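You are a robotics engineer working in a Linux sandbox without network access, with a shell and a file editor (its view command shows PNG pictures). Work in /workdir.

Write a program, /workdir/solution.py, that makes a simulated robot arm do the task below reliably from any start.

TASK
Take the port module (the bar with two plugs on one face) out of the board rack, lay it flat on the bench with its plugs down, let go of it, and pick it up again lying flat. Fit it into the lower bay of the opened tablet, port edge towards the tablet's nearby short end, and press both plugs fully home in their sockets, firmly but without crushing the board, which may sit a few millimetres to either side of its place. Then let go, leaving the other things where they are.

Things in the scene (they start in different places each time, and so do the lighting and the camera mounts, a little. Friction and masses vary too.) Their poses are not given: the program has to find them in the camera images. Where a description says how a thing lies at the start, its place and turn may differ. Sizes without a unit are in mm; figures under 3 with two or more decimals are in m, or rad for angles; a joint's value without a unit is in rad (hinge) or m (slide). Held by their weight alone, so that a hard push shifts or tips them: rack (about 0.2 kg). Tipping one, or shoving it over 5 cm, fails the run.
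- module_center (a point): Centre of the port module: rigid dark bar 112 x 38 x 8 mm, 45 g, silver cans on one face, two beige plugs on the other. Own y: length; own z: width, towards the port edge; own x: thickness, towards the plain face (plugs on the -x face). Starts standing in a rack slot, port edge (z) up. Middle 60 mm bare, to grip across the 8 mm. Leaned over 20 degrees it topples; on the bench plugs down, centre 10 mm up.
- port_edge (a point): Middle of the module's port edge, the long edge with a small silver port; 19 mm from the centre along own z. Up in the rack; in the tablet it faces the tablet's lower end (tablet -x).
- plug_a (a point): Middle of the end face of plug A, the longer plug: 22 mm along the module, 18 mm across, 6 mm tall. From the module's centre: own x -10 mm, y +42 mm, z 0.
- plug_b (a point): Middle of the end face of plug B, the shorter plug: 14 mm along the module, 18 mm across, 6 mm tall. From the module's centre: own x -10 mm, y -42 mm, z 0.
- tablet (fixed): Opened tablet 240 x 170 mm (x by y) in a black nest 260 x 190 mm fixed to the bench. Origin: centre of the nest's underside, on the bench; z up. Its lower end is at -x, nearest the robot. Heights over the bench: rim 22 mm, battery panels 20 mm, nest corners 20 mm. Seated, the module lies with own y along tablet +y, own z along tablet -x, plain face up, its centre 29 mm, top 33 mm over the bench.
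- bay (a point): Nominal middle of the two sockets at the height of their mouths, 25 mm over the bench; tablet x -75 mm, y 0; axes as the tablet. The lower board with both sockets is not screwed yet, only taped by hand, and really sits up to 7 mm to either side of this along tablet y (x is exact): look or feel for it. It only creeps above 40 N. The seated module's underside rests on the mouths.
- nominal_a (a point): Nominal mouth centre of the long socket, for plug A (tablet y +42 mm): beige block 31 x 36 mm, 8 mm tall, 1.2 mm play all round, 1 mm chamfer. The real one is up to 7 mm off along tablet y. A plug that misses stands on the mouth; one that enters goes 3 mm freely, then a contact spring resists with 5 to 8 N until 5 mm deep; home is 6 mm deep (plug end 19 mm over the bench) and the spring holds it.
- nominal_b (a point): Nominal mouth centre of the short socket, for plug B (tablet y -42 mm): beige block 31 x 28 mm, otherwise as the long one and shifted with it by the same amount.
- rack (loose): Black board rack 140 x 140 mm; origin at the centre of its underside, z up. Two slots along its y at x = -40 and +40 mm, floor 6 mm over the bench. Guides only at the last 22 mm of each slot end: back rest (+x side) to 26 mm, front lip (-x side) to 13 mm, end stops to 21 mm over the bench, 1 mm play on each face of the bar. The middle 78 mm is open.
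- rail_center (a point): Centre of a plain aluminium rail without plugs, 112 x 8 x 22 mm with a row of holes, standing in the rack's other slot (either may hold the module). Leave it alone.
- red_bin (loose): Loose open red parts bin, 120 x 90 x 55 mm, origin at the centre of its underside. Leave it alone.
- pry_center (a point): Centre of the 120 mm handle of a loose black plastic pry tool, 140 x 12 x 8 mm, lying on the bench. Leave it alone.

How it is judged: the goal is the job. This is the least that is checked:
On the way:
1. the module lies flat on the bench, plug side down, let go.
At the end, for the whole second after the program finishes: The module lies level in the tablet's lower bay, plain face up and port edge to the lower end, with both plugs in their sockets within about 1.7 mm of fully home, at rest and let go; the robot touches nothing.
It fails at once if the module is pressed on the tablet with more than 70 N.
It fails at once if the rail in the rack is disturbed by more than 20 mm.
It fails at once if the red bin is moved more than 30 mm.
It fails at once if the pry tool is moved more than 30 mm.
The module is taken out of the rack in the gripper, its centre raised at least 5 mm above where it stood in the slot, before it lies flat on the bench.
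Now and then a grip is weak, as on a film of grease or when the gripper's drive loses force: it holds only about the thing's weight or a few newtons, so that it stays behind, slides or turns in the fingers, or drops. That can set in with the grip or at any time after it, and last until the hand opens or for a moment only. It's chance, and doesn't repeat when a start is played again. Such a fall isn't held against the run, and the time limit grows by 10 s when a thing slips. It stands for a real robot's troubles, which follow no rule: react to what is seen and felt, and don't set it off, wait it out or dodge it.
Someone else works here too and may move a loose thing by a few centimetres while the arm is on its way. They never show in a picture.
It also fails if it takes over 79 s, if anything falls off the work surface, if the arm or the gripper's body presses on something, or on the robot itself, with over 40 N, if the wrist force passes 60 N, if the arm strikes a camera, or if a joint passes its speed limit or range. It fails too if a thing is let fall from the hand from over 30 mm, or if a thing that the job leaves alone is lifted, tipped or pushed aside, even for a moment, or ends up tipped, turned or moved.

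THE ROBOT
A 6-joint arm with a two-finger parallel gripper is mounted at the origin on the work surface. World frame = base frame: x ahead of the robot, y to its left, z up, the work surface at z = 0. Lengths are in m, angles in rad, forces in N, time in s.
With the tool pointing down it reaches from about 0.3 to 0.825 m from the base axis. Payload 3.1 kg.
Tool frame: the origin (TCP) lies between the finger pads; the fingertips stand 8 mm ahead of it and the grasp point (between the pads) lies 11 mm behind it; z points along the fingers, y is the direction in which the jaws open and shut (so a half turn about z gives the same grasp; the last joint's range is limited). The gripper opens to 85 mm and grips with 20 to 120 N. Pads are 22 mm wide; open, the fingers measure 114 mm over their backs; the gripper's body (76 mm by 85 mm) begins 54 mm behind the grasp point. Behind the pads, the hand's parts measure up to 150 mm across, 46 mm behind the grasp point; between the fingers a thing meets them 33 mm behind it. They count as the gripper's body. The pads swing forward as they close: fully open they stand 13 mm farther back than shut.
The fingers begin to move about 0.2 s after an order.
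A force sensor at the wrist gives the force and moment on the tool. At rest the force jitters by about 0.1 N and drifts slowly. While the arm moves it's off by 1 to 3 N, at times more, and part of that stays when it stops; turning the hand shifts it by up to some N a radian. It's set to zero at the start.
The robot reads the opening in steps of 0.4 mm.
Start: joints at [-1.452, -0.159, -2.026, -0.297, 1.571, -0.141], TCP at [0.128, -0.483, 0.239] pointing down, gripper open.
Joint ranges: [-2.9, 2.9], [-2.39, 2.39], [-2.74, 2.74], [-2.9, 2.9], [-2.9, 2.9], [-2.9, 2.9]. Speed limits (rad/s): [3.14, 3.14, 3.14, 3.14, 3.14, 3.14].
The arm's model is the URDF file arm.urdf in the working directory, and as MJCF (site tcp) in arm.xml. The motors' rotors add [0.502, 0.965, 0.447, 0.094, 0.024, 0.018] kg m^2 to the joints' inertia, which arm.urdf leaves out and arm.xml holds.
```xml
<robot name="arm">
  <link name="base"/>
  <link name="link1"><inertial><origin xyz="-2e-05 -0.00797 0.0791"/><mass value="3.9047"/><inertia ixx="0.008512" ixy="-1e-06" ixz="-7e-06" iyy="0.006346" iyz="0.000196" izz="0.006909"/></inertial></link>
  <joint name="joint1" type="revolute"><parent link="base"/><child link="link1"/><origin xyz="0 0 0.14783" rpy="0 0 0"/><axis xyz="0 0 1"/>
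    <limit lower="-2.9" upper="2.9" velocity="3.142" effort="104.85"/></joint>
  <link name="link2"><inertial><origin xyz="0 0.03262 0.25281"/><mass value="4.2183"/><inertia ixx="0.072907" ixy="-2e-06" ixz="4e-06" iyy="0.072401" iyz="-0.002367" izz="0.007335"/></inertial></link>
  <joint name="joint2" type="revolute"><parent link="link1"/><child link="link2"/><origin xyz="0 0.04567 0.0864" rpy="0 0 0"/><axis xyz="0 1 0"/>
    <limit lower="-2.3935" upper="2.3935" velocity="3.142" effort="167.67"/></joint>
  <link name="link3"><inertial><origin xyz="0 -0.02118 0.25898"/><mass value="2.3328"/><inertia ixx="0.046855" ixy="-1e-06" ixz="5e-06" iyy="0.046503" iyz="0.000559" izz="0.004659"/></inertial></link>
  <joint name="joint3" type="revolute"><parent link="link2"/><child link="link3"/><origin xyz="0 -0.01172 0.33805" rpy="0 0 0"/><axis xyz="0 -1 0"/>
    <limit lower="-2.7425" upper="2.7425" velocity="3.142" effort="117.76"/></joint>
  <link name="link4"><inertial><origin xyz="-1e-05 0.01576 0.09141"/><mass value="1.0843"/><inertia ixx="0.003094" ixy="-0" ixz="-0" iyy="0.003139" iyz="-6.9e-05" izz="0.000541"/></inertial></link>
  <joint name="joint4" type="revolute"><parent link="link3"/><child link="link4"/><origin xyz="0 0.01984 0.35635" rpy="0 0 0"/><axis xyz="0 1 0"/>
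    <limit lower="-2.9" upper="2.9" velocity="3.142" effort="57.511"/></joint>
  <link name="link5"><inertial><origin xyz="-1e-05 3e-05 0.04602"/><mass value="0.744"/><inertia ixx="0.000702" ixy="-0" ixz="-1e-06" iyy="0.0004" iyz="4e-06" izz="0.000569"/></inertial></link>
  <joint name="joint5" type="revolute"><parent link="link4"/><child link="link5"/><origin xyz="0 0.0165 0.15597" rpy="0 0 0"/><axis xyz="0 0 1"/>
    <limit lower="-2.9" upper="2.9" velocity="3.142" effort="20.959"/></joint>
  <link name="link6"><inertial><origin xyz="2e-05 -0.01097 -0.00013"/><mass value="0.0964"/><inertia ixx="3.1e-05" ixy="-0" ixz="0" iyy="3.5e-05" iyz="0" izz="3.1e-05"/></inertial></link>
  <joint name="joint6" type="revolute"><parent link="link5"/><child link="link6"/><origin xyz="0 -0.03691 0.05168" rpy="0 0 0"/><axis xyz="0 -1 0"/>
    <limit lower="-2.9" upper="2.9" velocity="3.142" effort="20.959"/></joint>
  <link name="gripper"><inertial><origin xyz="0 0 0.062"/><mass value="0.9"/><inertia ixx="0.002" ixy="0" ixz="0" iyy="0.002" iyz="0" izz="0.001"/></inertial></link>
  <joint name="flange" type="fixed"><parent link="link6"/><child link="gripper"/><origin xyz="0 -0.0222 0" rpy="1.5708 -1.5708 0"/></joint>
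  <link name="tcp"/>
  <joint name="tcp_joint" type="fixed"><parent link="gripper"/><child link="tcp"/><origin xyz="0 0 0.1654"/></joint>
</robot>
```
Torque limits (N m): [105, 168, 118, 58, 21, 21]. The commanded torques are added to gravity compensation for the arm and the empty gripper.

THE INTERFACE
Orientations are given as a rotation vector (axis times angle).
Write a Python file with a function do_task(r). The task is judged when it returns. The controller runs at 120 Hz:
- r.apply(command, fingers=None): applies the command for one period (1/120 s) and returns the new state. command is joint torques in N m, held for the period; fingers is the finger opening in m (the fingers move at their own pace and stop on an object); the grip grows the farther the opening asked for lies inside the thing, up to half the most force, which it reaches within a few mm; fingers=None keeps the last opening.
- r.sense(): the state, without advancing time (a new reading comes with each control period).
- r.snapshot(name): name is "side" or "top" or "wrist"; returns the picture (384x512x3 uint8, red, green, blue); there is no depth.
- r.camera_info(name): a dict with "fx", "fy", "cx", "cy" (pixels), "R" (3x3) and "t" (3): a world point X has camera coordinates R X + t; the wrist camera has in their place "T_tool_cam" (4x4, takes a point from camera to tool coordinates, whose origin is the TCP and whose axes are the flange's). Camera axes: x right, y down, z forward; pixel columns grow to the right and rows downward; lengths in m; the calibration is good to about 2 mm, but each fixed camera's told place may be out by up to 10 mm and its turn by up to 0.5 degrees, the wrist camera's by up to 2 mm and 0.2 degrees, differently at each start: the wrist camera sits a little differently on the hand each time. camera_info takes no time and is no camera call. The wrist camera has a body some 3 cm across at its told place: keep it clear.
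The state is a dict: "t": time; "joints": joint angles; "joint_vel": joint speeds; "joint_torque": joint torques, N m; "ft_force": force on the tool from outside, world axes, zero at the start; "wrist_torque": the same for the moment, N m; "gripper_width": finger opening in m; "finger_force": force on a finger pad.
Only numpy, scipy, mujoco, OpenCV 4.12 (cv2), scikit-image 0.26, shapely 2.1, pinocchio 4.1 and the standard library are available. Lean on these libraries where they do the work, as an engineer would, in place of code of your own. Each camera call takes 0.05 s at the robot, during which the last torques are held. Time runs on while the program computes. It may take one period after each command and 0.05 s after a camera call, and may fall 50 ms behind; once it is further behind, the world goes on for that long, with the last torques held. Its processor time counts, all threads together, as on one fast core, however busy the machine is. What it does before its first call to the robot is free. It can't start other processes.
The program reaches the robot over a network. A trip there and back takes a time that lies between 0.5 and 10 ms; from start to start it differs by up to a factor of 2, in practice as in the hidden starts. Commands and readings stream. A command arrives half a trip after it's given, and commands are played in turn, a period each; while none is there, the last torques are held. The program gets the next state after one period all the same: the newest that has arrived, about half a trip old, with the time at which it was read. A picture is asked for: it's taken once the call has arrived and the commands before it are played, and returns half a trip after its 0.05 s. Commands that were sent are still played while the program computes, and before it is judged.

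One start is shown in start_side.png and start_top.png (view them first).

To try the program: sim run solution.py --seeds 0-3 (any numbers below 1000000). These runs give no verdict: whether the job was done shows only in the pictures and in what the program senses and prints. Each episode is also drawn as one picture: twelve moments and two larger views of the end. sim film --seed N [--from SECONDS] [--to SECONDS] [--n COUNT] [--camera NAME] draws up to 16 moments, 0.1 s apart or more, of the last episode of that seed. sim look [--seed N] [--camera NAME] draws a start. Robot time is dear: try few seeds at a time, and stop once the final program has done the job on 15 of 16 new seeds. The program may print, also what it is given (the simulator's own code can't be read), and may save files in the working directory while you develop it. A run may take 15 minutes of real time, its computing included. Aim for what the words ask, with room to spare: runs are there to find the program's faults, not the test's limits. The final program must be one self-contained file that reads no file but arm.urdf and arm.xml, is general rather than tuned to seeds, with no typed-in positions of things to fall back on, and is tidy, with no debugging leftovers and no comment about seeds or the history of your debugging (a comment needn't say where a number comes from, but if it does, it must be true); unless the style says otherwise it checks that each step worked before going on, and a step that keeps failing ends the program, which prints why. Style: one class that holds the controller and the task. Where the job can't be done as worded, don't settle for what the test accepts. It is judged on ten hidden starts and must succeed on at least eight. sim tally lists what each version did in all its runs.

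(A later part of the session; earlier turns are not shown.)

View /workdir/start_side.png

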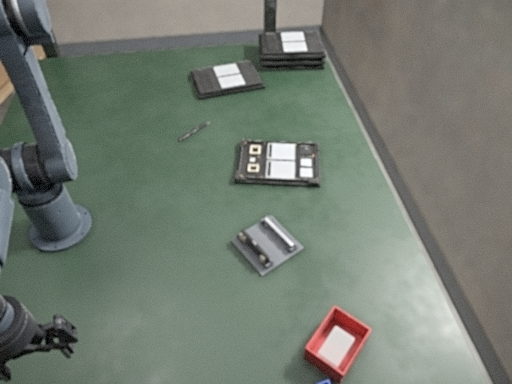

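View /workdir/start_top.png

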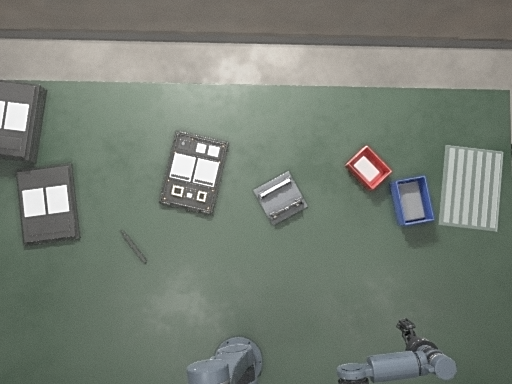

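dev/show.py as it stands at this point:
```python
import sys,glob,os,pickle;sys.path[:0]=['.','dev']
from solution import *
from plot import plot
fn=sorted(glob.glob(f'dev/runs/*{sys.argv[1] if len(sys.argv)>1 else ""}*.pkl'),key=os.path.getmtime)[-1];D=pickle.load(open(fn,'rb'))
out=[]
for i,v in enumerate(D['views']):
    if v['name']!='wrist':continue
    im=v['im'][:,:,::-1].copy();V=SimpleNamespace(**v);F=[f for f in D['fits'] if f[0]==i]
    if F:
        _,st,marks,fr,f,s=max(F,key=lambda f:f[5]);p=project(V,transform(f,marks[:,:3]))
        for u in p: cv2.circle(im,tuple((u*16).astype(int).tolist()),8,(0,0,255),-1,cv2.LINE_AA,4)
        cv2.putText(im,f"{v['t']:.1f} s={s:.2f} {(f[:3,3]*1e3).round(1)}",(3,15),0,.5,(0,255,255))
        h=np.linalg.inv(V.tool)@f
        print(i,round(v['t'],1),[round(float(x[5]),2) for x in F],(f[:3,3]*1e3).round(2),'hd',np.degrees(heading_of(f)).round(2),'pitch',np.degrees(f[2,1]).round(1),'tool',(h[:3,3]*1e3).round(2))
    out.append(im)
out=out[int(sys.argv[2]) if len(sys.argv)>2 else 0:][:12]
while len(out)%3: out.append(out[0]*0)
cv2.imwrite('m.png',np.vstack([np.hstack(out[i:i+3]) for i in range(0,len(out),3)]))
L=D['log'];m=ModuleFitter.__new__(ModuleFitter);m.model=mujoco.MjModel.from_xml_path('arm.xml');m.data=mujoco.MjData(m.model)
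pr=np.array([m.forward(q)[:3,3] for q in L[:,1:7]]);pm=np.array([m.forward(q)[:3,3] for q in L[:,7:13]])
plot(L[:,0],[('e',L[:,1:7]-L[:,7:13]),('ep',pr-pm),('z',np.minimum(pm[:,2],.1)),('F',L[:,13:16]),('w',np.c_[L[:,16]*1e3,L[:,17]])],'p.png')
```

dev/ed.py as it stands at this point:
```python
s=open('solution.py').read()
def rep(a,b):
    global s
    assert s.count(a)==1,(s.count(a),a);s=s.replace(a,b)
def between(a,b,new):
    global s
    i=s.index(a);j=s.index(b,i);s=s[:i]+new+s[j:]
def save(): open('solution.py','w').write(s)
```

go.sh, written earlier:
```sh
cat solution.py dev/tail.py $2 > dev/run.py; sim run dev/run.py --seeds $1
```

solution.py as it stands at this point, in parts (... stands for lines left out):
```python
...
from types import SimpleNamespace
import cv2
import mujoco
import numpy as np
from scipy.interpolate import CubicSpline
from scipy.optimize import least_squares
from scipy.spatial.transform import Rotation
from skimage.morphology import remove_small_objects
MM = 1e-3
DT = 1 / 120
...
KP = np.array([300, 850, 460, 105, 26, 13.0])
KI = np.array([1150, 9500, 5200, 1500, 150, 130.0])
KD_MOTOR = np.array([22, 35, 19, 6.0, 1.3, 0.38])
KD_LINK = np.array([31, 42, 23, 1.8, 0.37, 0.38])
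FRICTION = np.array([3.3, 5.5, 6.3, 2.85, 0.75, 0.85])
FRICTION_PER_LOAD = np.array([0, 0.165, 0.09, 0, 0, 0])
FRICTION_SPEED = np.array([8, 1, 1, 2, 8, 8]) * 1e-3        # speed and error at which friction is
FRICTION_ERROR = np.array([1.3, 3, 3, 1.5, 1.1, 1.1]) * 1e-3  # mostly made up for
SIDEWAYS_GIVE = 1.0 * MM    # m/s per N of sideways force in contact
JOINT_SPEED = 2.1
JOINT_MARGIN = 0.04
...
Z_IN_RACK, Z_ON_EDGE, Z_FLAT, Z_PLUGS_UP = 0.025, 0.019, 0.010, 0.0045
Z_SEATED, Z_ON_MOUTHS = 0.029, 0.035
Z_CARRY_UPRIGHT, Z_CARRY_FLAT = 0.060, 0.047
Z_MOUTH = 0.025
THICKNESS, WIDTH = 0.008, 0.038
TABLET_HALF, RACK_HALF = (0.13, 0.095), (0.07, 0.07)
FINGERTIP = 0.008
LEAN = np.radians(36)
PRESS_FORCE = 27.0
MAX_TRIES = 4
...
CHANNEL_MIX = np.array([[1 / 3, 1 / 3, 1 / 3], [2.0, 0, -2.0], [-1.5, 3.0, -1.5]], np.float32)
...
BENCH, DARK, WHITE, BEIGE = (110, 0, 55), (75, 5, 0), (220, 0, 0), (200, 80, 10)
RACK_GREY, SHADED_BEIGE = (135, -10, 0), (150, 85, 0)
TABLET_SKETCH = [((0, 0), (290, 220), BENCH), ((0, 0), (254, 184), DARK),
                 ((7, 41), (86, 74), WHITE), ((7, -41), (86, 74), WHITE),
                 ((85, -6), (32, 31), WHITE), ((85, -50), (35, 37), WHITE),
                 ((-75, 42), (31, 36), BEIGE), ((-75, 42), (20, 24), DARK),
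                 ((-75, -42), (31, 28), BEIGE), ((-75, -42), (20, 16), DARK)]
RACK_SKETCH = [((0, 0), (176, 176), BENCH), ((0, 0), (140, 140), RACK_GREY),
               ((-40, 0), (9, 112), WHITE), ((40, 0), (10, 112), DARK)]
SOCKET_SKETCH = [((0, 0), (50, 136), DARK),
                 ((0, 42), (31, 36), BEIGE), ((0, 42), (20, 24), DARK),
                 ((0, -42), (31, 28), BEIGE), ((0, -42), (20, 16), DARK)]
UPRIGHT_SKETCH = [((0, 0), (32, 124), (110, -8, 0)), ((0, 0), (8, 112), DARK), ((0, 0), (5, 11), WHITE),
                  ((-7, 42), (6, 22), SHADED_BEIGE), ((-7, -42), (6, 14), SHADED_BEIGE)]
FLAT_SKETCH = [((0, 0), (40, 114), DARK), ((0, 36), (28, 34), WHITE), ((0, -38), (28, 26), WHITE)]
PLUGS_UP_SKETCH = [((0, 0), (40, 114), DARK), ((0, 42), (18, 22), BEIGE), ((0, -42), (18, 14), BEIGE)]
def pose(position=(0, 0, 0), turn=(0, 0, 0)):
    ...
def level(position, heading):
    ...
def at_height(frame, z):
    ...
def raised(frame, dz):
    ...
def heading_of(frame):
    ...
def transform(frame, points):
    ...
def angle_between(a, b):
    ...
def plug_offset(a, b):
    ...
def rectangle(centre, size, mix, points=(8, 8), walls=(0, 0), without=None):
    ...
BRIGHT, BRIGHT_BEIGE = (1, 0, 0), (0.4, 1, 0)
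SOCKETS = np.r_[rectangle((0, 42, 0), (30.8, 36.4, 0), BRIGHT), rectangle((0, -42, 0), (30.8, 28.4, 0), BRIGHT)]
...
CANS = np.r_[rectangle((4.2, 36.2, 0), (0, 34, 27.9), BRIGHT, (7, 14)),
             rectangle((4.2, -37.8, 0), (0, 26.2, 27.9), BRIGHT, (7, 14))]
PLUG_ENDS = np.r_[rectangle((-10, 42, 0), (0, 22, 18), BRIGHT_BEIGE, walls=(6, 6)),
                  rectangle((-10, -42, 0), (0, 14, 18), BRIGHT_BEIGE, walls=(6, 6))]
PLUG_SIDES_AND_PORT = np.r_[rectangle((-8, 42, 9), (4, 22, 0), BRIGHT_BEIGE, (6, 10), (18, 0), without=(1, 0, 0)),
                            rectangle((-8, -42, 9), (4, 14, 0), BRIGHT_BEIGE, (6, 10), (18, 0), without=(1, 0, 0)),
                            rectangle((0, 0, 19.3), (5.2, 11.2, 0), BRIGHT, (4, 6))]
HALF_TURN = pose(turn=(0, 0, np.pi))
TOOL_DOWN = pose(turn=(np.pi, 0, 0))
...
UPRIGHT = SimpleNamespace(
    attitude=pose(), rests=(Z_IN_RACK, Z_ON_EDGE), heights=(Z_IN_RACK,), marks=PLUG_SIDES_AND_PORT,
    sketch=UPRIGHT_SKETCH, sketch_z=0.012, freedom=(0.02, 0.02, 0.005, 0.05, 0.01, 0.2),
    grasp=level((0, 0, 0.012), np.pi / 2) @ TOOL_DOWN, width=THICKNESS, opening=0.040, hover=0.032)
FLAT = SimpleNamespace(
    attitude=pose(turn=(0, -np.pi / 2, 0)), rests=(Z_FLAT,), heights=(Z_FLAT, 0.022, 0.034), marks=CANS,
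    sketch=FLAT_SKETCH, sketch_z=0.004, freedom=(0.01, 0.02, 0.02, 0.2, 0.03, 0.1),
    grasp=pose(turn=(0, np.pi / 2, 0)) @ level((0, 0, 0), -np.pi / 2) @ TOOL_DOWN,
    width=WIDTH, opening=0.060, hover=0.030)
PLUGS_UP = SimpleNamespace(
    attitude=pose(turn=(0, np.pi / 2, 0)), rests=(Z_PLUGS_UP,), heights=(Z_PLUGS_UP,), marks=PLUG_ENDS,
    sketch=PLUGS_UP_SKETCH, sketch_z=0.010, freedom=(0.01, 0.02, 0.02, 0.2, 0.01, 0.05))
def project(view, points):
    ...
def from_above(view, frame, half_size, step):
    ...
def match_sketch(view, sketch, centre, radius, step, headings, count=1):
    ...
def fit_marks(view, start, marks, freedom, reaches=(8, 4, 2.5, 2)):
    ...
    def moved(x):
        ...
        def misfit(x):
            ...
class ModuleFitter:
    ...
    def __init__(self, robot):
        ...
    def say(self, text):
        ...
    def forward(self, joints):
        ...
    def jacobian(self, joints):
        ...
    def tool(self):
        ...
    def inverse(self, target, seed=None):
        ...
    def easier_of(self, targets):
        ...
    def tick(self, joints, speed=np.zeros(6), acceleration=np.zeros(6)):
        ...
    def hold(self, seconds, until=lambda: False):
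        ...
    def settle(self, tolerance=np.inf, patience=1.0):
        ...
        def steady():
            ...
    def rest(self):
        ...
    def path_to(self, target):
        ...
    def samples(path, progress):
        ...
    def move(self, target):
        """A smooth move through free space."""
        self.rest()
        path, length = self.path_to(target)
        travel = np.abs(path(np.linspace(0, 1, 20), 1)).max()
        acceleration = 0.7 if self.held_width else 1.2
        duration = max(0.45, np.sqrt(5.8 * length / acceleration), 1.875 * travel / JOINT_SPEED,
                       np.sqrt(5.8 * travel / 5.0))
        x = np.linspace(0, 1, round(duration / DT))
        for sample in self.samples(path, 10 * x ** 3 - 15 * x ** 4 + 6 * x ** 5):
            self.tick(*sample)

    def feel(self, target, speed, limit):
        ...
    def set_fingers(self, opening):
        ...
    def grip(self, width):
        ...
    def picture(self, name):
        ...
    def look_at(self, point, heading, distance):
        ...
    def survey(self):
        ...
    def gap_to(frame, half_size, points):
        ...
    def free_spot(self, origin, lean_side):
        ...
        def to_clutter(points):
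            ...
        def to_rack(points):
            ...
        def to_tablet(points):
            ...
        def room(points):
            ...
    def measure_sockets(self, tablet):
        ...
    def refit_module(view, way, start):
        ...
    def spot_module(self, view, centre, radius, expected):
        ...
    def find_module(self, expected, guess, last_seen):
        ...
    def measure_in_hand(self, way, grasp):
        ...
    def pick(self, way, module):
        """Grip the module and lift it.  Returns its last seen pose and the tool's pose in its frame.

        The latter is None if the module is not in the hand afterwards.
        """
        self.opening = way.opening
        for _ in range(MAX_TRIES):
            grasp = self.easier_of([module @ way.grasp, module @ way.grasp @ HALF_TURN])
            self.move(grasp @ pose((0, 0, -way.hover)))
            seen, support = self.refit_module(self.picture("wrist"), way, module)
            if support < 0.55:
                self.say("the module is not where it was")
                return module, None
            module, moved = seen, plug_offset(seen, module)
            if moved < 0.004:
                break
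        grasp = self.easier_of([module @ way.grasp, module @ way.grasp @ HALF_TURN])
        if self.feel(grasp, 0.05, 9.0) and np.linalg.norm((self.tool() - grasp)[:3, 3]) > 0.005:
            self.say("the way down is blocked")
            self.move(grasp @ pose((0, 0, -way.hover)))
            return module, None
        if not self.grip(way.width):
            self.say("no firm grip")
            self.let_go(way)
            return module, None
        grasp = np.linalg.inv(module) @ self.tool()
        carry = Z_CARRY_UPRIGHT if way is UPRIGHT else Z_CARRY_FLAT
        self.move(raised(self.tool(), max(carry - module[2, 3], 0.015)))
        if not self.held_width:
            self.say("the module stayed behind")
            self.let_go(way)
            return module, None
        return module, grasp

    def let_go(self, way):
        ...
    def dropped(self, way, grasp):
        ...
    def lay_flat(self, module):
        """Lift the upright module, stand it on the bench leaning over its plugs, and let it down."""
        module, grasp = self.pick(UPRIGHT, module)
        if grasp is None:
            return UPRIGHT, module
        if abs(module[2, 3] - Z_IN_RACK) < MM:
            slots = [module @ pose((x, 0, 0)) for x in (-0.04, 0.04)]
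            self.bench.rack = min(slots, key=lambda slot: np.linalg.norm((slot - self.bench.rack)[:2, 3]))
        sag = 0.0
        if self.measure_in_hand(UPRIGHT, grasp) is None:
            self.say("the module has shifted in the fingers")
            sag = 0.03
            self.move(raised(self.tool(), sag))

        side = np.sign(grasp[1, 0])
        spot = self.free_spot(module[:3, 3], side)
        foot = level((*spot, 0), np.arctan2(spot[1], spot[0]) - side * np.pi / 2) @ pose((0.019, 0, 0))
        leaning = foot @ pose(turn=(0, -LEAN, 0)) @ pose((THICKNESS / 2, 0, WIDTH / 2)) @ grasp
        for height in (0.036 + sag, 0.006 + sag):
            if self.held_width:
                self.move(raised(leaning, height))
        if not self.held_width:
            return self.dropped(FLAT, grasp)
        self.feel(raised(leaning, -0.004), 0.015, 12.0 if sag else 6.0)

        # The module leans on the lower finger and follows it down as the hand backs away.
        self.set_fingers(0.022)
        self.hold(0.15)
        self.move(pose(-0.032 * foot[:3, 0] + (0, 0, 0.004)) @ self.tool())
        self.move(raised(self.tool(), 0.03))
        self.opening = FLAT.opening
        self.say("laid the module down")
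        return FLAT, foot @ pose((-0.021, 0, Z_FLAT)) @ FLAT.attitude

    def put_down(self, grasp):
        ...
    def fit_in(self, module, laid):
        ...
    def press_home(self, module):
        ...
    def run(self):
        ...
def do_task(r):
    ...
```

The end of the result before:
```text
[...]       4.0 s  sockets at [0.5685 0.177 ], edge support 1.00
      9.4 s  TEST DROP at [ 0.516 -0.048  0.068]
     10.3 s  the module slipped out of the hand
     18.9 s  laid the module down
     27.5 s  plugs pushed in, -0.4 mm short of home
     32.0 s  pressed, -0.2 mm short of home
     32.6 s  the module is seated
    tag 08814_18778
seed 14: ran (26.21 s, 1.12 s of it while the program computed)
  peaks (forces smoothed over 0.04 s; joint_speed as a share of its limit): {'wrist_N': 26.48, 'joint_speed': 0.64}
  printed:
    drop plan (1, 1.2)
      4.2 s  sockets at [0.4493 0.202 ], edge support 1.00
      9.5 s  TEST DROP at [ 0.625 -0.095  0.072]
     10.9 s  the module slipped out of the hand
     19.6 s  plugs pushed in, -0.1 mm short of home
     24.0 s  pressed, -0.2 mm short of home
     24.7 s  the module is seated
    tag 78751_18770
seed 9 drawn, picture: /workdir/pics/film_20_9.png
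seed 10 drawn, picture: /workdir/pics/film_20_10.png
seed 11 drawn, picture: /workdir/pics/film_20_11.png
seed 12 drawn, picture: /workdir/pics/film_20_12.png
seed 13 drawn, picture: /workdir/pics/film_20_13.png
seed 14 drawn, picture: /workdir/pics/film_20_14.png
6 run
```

```bash
cd /workdir; python dev/show.py 92683; cp m.png m2.png;  python dev/show.py 10748
```

View /workdir/m.png

View /workdir/m2.png

```text
1 3.4 [1.0] [601.56 122.83  27.07] hd 4.07 pitch 0.0 tool [31.72 -3.38 52.48]
2 4.7 [1.0, 1.0, 0.5, 0.0, 0.37] [ 643.87 -113.13   25.81] hd -2.9 pitch -0.1 tool [27.84 -2.6  76.16]
3 5.5 [0.94, 0.94] [ 643.99 -113.13   24.95] hd -2.8 pitch 0.5 tool [ 1.96 -0.83 45.59]
4 7.6 [0.86] [ 645.7  -113.     61.55] hd -2.8 pitch 0.8 tool [ 0.83  1.15 11.75]
5 10.5 [0.11, 0.1, 0.06, 0.18, 0.08, 0.08, 0.18, 0.08, 0.07, 0.0, 0.0, 0.1, 0.28, 0.32, 0.41, 0.0, 0.53, 0.53, 0.34, 1.0, 1.0] [488.42 -40.81  18.49] hd -86.52 pitch -0.2 tool [45.18 12.96 69.04]
6 12.0 [1.0, 1.0] [488.21 -41.45  17.98] hd -86.34 pitch -0.3 tool [-1.02 -0.22 45.76]
7 14.1 [0.86] [487.47 -42.39  58.46] hd -86.36 pitch -1.7 tool [-1.2   0.91 13.63]
8 18.5 [1.0, 1.0, 0.62, 0.62, 0.5, 0.5] [449.16  44.06  10.05] hd -84.54 pitch -0.1 tool [35.43  4.78 77.02]
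9 19.5 [1.0, 1.0] [449.21  43.94   9.97] hd -84.51 pitch -0.1 tool [-0.87  0.22 30.75]
10 21.5 [1.0] [449.62  43.31  47.08] hd -84.43 pitch 0.1 tool [0.1  1.   0.27]
11 22.9 [0.87] [602.14 123.2   46.69] hd 4.69 pitch -1.1 tool [-0.45  0.95  0.8 ]
12 26.0 [1.0, 0.63, 0.17, 0.36] [602.59 122.57  29.36] hd 4.13 pitch 0.4 tool [35.84  1.05 76.74]
13 29.7 [1.0, 0.65, 0.36, 0.2] [602.76 122.57  29.19] hd 4.13 pitch 0.5 tool [35.91  0.9  76.49]
1 3.4 [1.0] [525.26 192.72  26.35] hd 7.07 pitch 0.0 tool [ 36.3  -10.4   52.99]
2 4.9 [1.0, 1.0, 0.55, 0.55, 0.24, 0.28] [ 565.79 -191.12   25.61] hd 8.88 pitch 0.2 tool [32.56 -9.46 75.63]
3 6.1 [1.0, 1.0] [ 565.86 -191.62   24.44] hd 8.89 pitch -0.2 tool [ 0.1  -0.71 45.65]
4 8.1 [0.83] [ 567.66 -191.22   60.12] hd 8.89 pitch -0.2 tool [-0.23  1.77 12.33]
5 12.0 [1.0, 0.62, 0.44, 0.14, 0.11] [ 528.14 -196.72   16.23] hd 5.79 pitch -0.5 tool [39.67 35.54 69.79]
6 13.1 [0.98] [ 528.19 -196.78   16.56] hd 5.7 pitch -0.6 tool [-1.44 -0.05 30.57]
7 15.0 [1.0, 0.52, 0.17, 0.31] [ 529.04 -197.08   16.29] hd 6.0 pitch -0.4 tool [36.28 -0.35 76.47]
8 15.9 [0.94] [ 529.01 -197.13   16.5 ] hd 5.9 pitch -0.3 tool [-1.52  0.36 31.03]
9 17.7 [1.0, 0.62, 0.12, 0.27] [ 530.06 -197.72   16.11] hd 6.44 pitch -0.4 tool [36.7  -1.28 75.9 ]
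10 18.5 [0.94] [ 530.02 -197.76   16.37] hd 6.39 pitch -0.1 tool [-1.29 -0.17 30.46]
11 20.3 [1.0, 0.62, 0.13, 0.27] [ 531.36 -198.2    16.25] hd 6.79 pitch -0.4 tool [37.19 -1.11 75.63]
12 21.2 [0.88] [ 531.18 -198.1    16.13] hd 6.78 pitch 0.3 tool [-1.27  0.12 30.88]
13 22.9 [1.0, 0.62, 0.12, 0.14] [ 532.13 -198.75   16.2 ] hd 7.17 pitch -0.5 tool [36.16 -1.16 75.75]
```

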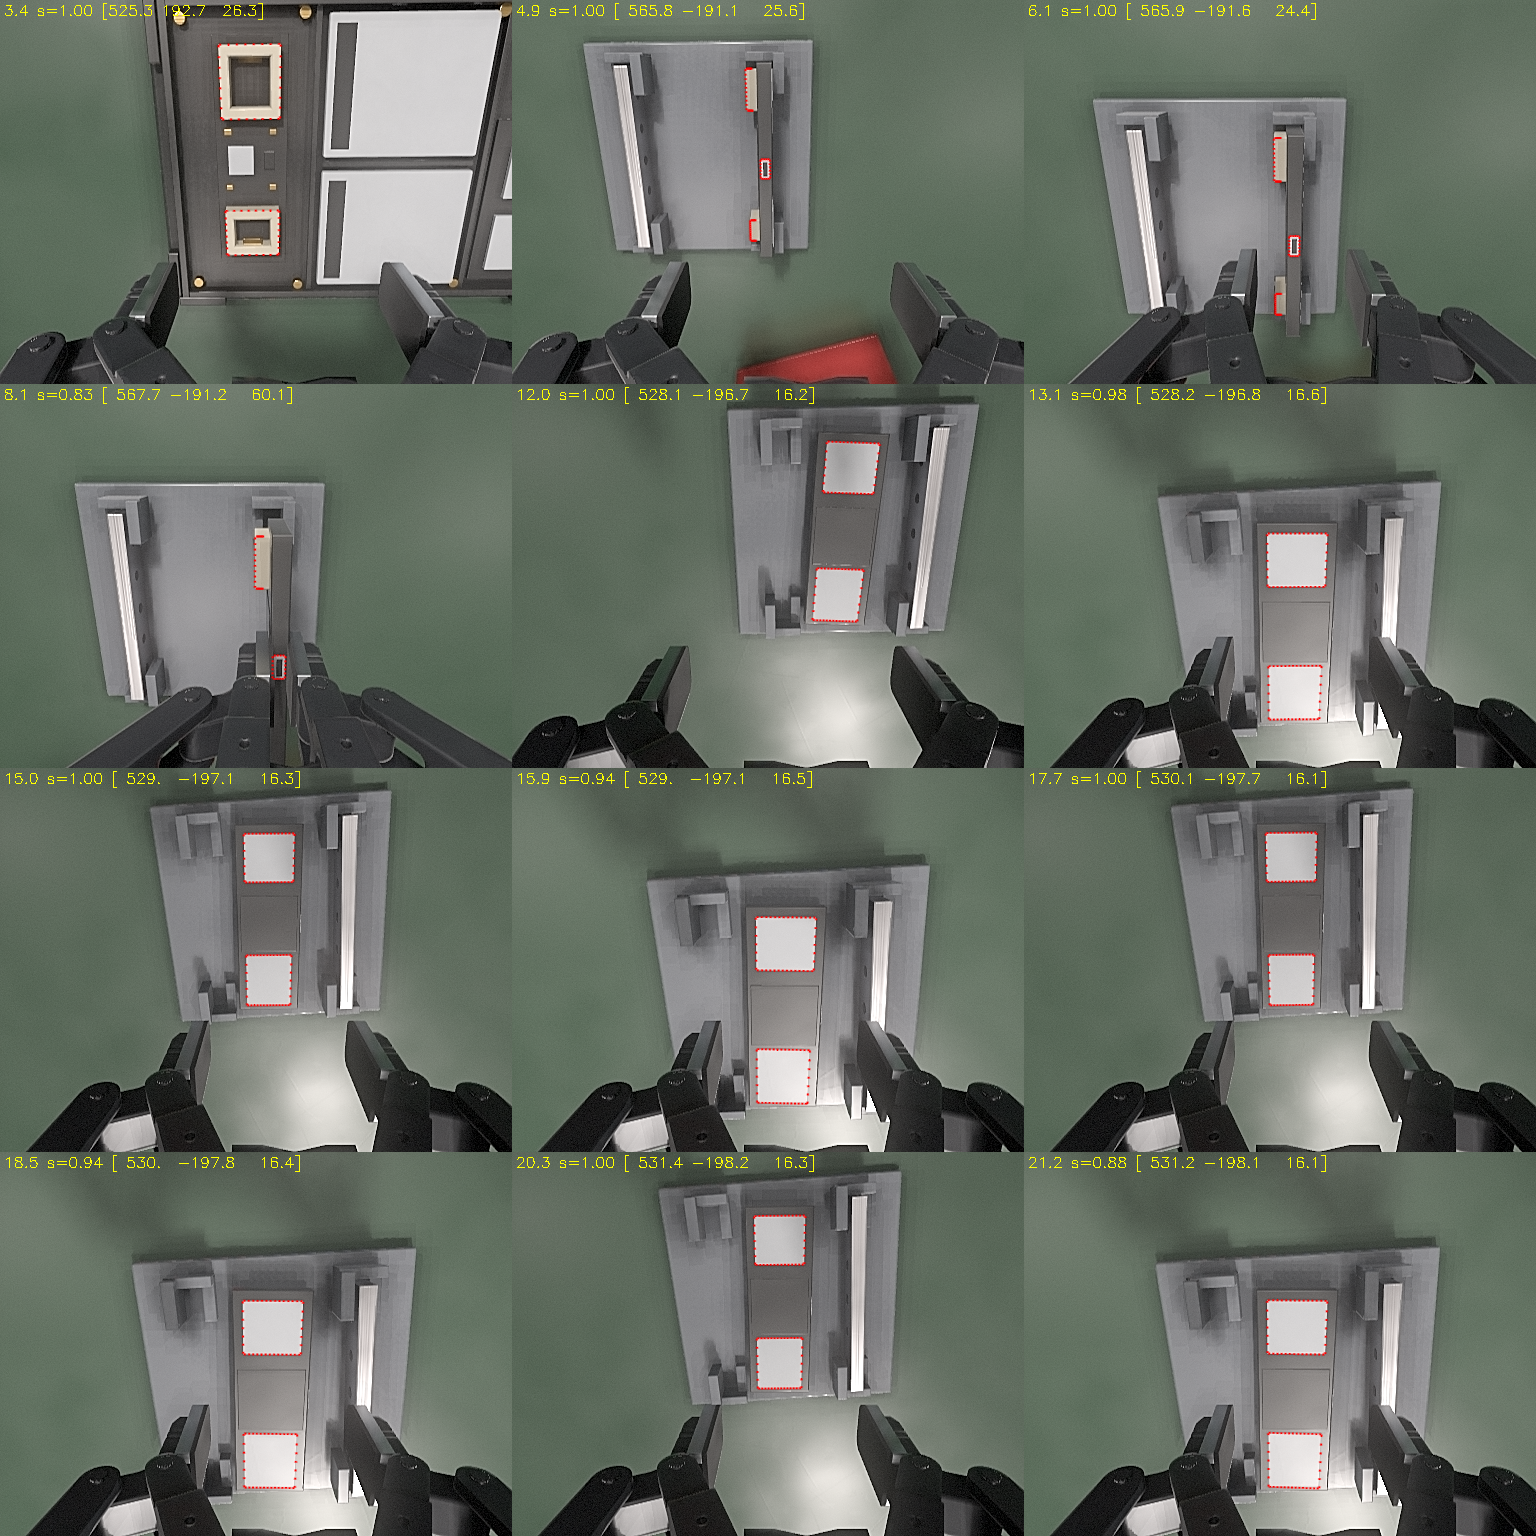

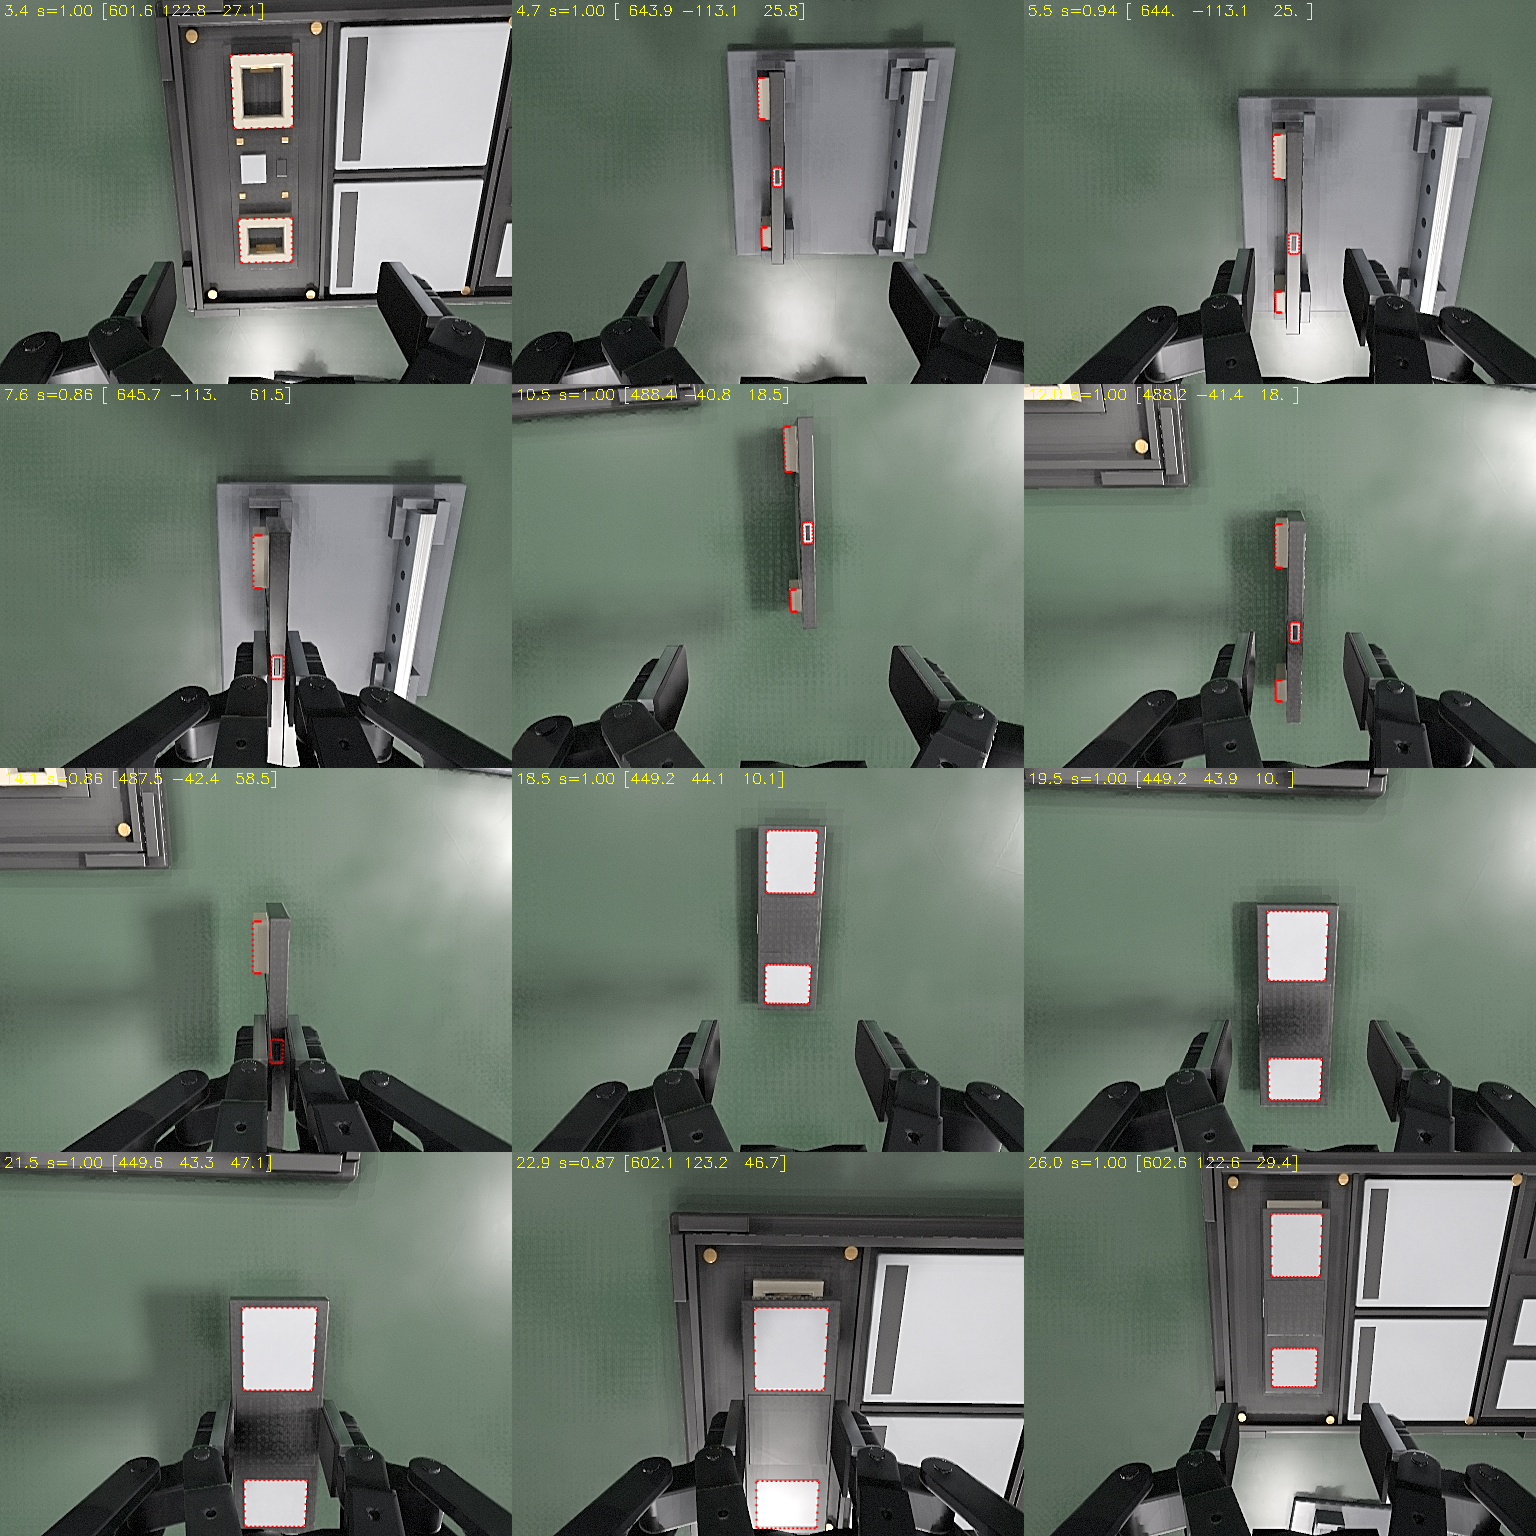

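```bash
cd /workdir; cat > dev/edit3.py <<'E'
from ed import *
rep('''        self.opening = way.opening
        for _ in range(MAX_TRIES):''','''        in_the_open = min(abs(module[2, 3] - z) for z in way.rests) < MM
        self.opening = way.opening if in_the_open else way.width + 0.009
        for _ in range(MAX_TRIES):''')
rep('0.7 if self.held_width','0.5 if self.held_width')
rep('if self.measure_in_hand(UPRIGHT, grasp) is None:','if self.measure_in_hand(UPRIGHT, grasp) is None and self.held_width:')
save()
E
PYTHONPATH=dev python dev/edit3.py; mv dev/runs/* dev/old; bash dev/go.sh 9 dev/h1.py;  (cat dev/drop.py; echo "PLAN=[(2,1.5),(2,1.8),(2,2.1),(2,2.5)]") > dev/h2.py; bash dev/go.sh 15-20 dev/h2.py
```

```text
seed 9: ran (32.57 s, 1.31 s of it while the program computed)
  peaks (forces smoothed over 0.04 s; joint_speed as a share of its limit): {'wrist_N': 26.15, 'joint_speed': 0.64}
  printed:
    drop plan (1, 0.4)
      3.4 s  sockets at [0.5253 0.1927], edge support 1.00
      7.9 s  TEST DROP at [ 0.566 -0.192  0.065]
      8.4 s  the module has shifted in the fingers
      9.0 s  the module slipped out of the hand
     25.8 s  plugs pushed in, -0.2 mm short of home
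     30.4 s  pressed, -0.2 mm short of home
     31.0 s  the module is seated
    tag 10748_18881
seed 9 drawn, picture: /workdir/pics/film_21_9.png
1 run
seed 15: stopped at 20.32 s: the force at the wrist passed 60 N (20.32 s, 0.72 s of it while the program computed)
  peaks (forces smoothed over 0.04 s; joint_speed as a share of its limit): {'wrist_N': 60.03, 'joint_speed': 0.63}
  printed:
    drop plan (2, 2.5)
      4.0 s  sockets at [0.4409 0.1353], edge support 1.00
     13.1 s  laid the module down
     18.9 s  TEST DROP at [0.441 0.137 0.048]
seed 16: ran (41.93 s, 1.59 s of it while the program computed)
  peaks (forces smoothed over 0.04 s; joint_speed as a share of its limit): {'wrist_N': 27.99, 'joint_speed': 0.64}
  printed:
    drop plan (2, 2.1)
      3.5 s  sockets at [0.4078 0.1896], edge support 1.00
     12.9 s  laid the module down
     18.2 s  TEST DROP at [0.413 0.149 0.047]
     18.9 s  the module slipped out of the hand
     23.3 s  the module has shifted in the fingers
     35.3 s  plugs pushed in, 0.0 mm short of home
     39.7 s  pressed, -0.2 mm short of home
     40.4 s  the module is seated
    tag 10231_18924
seed 17: ran (35.0 s, 1.29 s of it while the program computed)
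  peaks (forces smoothed over 0.04 s; joint_speed as a share of its limit): {'wrist_N': 25.81, 'joint_speed': 0.66}
  printed:
    drop plan (2, 1.5)
      3.9 s  sockets at [0.5669 0.1263], edge support 1.00
     13.8 s  laid the module down
     18.6 s  TEST DROP at [ 0.576 -0.031  0.047]
     19.7 s  the module slipped out of the hand
     28.2 s  plugs pushed in, -0.4 mm short of home
     32.7 s  pressed, -0.2 mm short of home
     33.5 s  the module is seated
    tag 10921_18919
seed 18: ran (34.76 s, 1.29 s of it while the program computed)
  peaks (forces smoothed over 0.04 s; joint_speed as a share of its limit): {'wrist_N': 26.13, 'joint_speed': 0.65}
  printed:
    drop plan (2, 1.8)
      4.1 s  sockets at [0.4829 0.2758], edge support 1.00
     14.3 s  laid the module down
     19.4 s  TEST DROP at [0.521 0.095 0.048]
     20.5 s  the module slipped out of the hand
     27.7 s  plugs pushed in, -0.2 mm short of home
     32.3 s  pressed, -0.2 mm short of home
     33.2 s  the module is seated
    tag 00350_18919
seed 19: ran (48.59 s, 1.66 s of it while the program computed)
  peaks (forces smoothed over 0.04 s; joint_speed as a share of its limit): {'wrist_N': 6.69, 'joint_speed': 0.67}
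  printed:
    drop plan (2, 2.1)
      4.1 s  sockets at [0.5834 0.211 ], edge support 1.00
     13.8 s  laid the module down
     19.1 s  TEST DROP at [0.569 0.155 0.048]
     19.9 s  the module slipped out of the hand
     24.3 s  the module has shifted in the fingers
     34.2 s  the module has shifted in the fingers
     42.5 s  the module has shifted in the fingers
     47.0 s  stopped: could not fit the module in in 4 tries
    tag 89412_18956
seed 20: ran (33.93 s, 1.32 s of it while the program computed)
  peaks (forces smoothed over 0.04 s; joint_speed as a share of its limit): {'wrist_N': 25.61, 'joint_speed': 0.61}
  printed:
    drop plan (2, 2.1)
      3.4 s  sockets at [0.6254 0.1375], edge support 1.00
     13.2 s  laid the module down
     18.6 s  TEST DROP at [0.623 0.138 0.048]
     18.9 s  the module has shifted in the fingers
     20.3 s  the module slipped out of the hand
     27.2 s  plugs pushed in, 0.0 mm short of home
     31.7 s  pressed, -0.2 mm short of home
     32.4 s  the module is seated
    tag 68264_18955
seed 15 drawn, picture: /workdir/pics/film_27_15.png
seed 16 drawn, picture: /workdir/pics/film_27_16.png
seed 17 drawn, picture: /workdir/pics/film_27_17.png
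seed 18 drawn, picture: /workdir/pics/film_27_18.png
seed 19 drawn, picture: /workdir/pics/film_27_19.png
seed 20 drawn, picture: /workdir/pics/film_27_20.png
6 run
```

```bash
cd /workdir; python dev/show.py 10231 7|tail -12; cp m.png m2.png; python dev/show.py 89412 7; sim film --seed 15 --from 18.7 --to 20.3 --n 12 --camera wrist
```

View /workdir/m.png

```text
7 16.9 [1.0] [ 448.68 -105.27   46.82] hd -102.45 pitch -0.2 tool [0.08 0.84 0.4 ]
8 18.9 [0.77] [407.24 185.09  34.47] hd -5.23 pitch -4.1 tool [-5.08  0.   12.93]
9 19.9 [0.63, 0.44, 0.45, 0.45, 0.33, 0.64, 1.0, 0.49, 0.33] [407.31 186.15  35.14] hd -4.97 pitch 0.1 tool [31.06  0.83 50.79]
10 20.9 [0.76] [407.24 185.29  35.47] hd -5.13 pitch -5.1 tool [-0.92 -0.21 29.98]
11 22.7 [0.68] [408.33 184.46  49.21] hd -5.24 pitch -4.7 tool [-0.51  0.91  1.71]
12 23.3 [1.0] [409.51 190.54  46.89] hd -3.59 pitch 4.7 tool [0.93 0.84 1.09]
13 29.2 [1.0, 1.0, 0.63, 0.62, 0.42, 0.1] [413.74   8.2   10.11] hd -3.48 pitch 0.2 tool [34.11  2.26 76.06]
14 30.2 [1.0, 1.0] [413.78   8.26  10.18] hd -3.46 pitch 0.0 tool [ 1.37 -0.57 30.49]
15 32.3 [1.0] [414.53   8.32  46.78] hd -3.28 pitch -0.1 tool [0.22 0.79 0.37]
16 33.9 [1.0] [408.32 191.01  46.86] hd -3.64 pitch 0.3 tool [0.27 0.8  0.25]
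17 36.8 [1.0, 0.64, 0.4, 0.44] [408.98 189.23  29.41] hd -3.81 pitch 0.1 tool [36.77  1.01 75.64]
18 40.4 [1.0, 0.77, 0.4, 0.39] [408.97 189.24  29.17] hd -3.8 pitch -0.2 tool [37.29 -0.62 76.51]
1 3.5 [1.0] [583.39 210.96  25.71] hd -11.18 pitch 0.0 tool [25.96 -5.08 54.09]
2 4.1 [1.0] [583.36 210.97  25.81] hd -11.2 pitch 0.0 tool [35.15  0.59 68.85]
3 5.7 [0.63, 0.5, 1.0, 1.0, 0.65, 0.44, 0.29] [ 585.84 -261.97   23.85] hd -21.59 pitch -0.4 tool [18.78 -7.37 76.88]
4 7.0 [0.88, 0.83] [ 586.08 -261.46   25.13] hd -21.67 pitch 0.4 tool [-2.59 -1.03 45.21]
5 9.3 [0.92] [ 586.73 -261.32   60.74] hd -21.67 pitch 0.7 tool [-0.22  0.39 11.76]
6 14.8 [1.0, 1.0, 0.62, 0.62, 0.42, 0.48] [ 509.22 -101.27    9.94] hd -101.09 pitch -0.1 tool [35.78  6.18 75.84]
7 15.7 [1.0, 1.0] [ 509.11 -101.17    9.75] hd -101.1 pitch 0.0 tool [-1.020e+00 -2.000e-02  3.116e+01]
8 17.8 [1.0] [ 509.58 -101.4    47.18] hd -101.07 pitch 0.1 tool [-0.69  0.14  1.04]
9 19.9 [0.37] [582.36 204.75  38.92] hd -12.23 pitch -6.4 tool [-7.22  0.06  9.19]
10 20.5 [0.64, 0.62, 0.45, 0.43, 0.61, 1.0, 0.64, 0.49, 0.39] [580.3  201.01  35.1 ] hd -14.0 pitch 0.4 tool [23.57 -0.16 50.17]
11 21.9 [0.64] [582.06 199.33  33.9 ] hd -11.5 pitch -5.0 tool [-3.56  3.67 31.51]
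12 22.5 [0.7] [580.56 199.5   34.09] hd -13.91 pitch -4.1 tool [ 1.44 -2.52 29.59]
13 24.3 [0.81] [582.93 200.78  50.64] hd -13.75 pitch -0.1 tool [ 2.48  0.31 -0.2 ]
14 29.7 [1.0, 1.0, 0.63, 0.62, 0.13, 0.11] [438.05 225.65  10.31] hd -14.17 pitch 0.3 tool [37.91  2.18 74.51]
15 30.7 [0.96, 0.99] [437.92 225.61  10.  ] hd -14.3 pitch 0.0 tool [-1.8   0.79 30.5 ]
16 32.8 [0.98] [437.73 225.59  46.84] hd -14.4 pitch 0.1 tool [-0.62  0.05  0.52]
17 34.2 [0.77] [583.49 210.23  46.22] hd -11.27 pitch -2.5 tool [-1.41  0.19  1.32]
18 39.5 [1.0, 1.0, 0.64, 0.62, 0.14, 0.15] [436.73 224.04  10.22] hd -11.21 pitch 0.3 tool [36.54  0.83 74.65]
19 40.4 [0.62, 0.62] [439.05 223.1   10.07] hd -8.55 pitch -2.5 tool [-3.05  3.65 30.49]
20 42.5 [0.69] [439.53 223.14  46.72] hd -10.37 pitch -3.2 tool [-1.33  0.11  1.57]
21 47.0 [1.0, 1.0, 0.64, 0.62, 0.14, 0.12] [437.64 224.28  10.2 ] hd -10.78 pitch 0.3 tool [37.85  1.3  74.57]
picture: /workdir/pics/part_0_15.png
```

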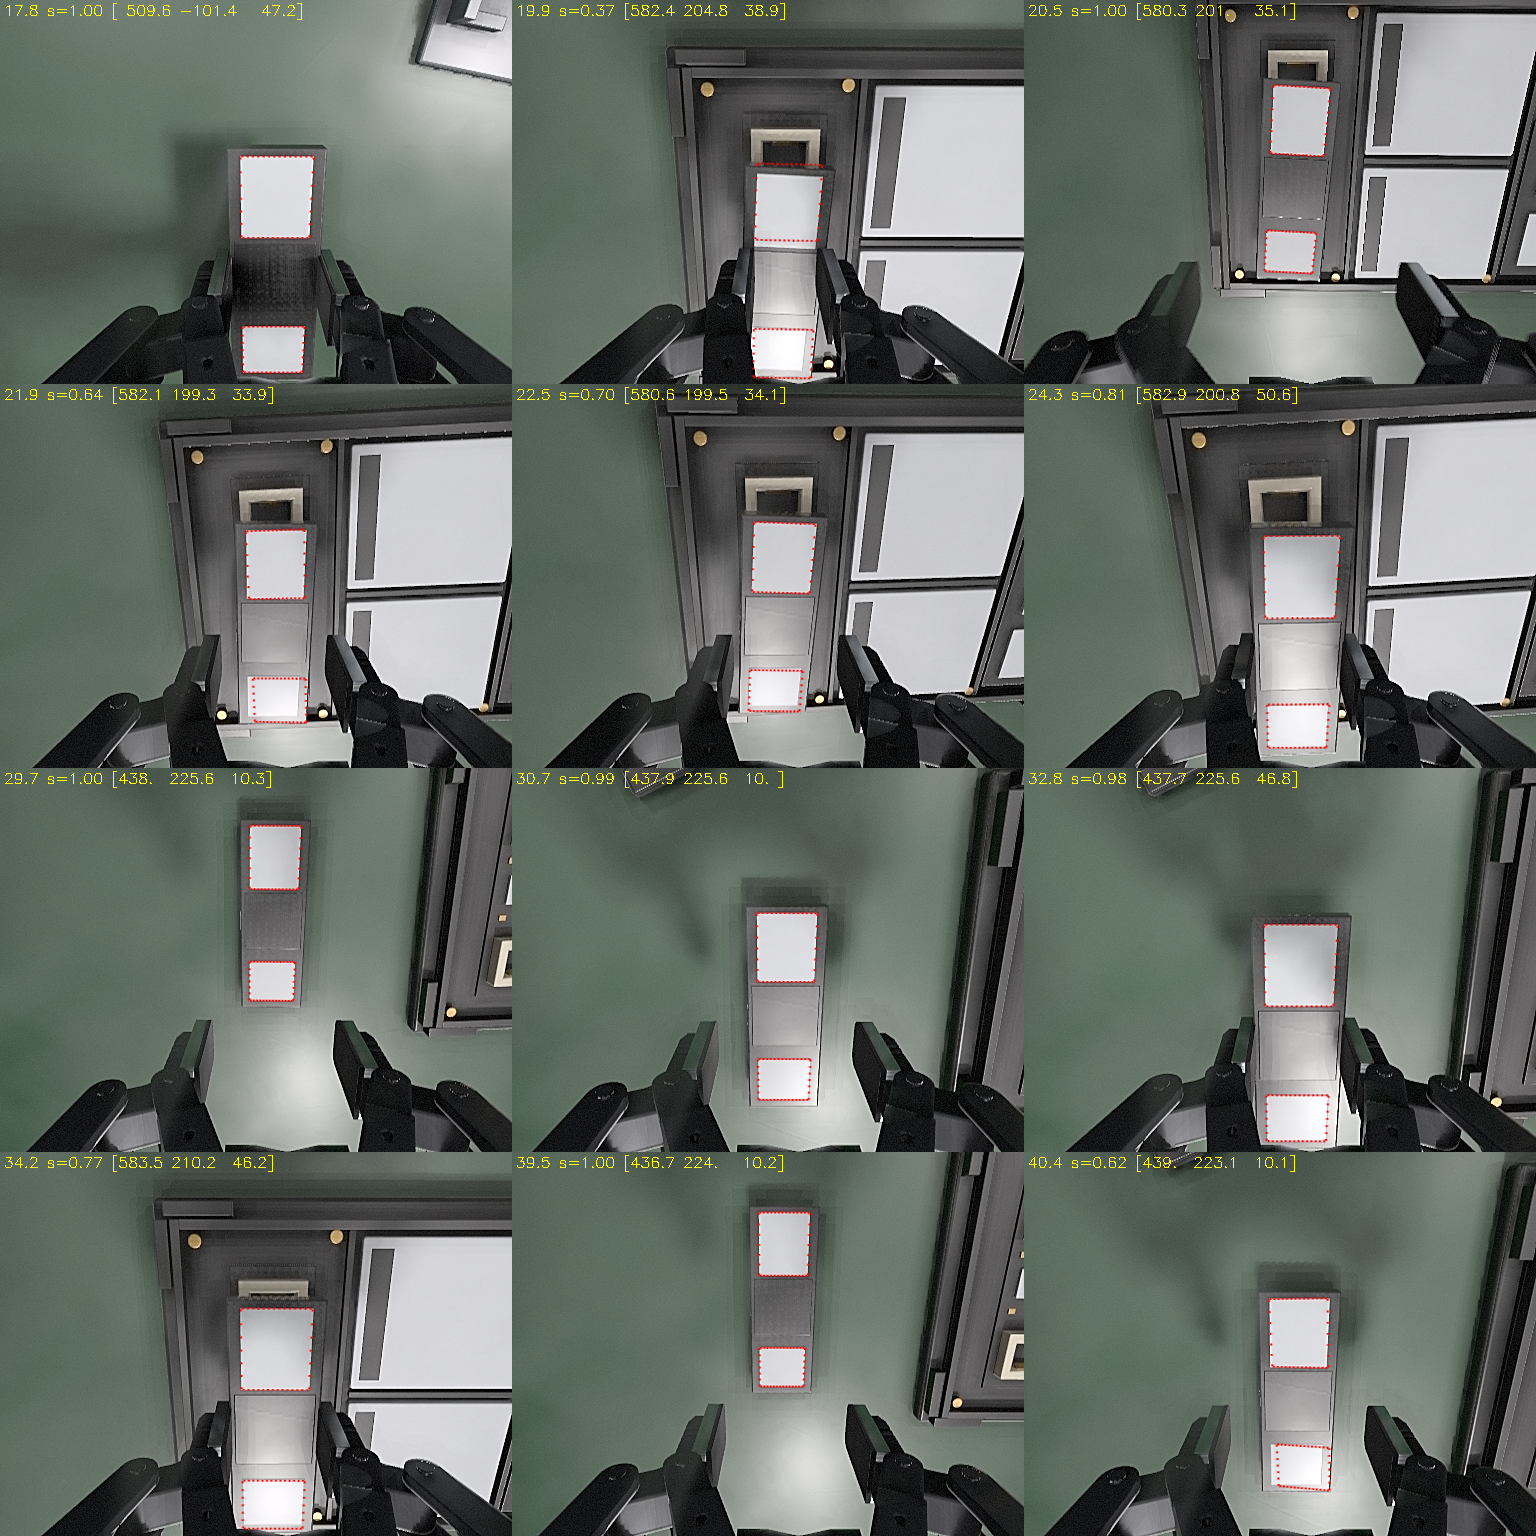

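View /workdir/pics/part_0_15.png

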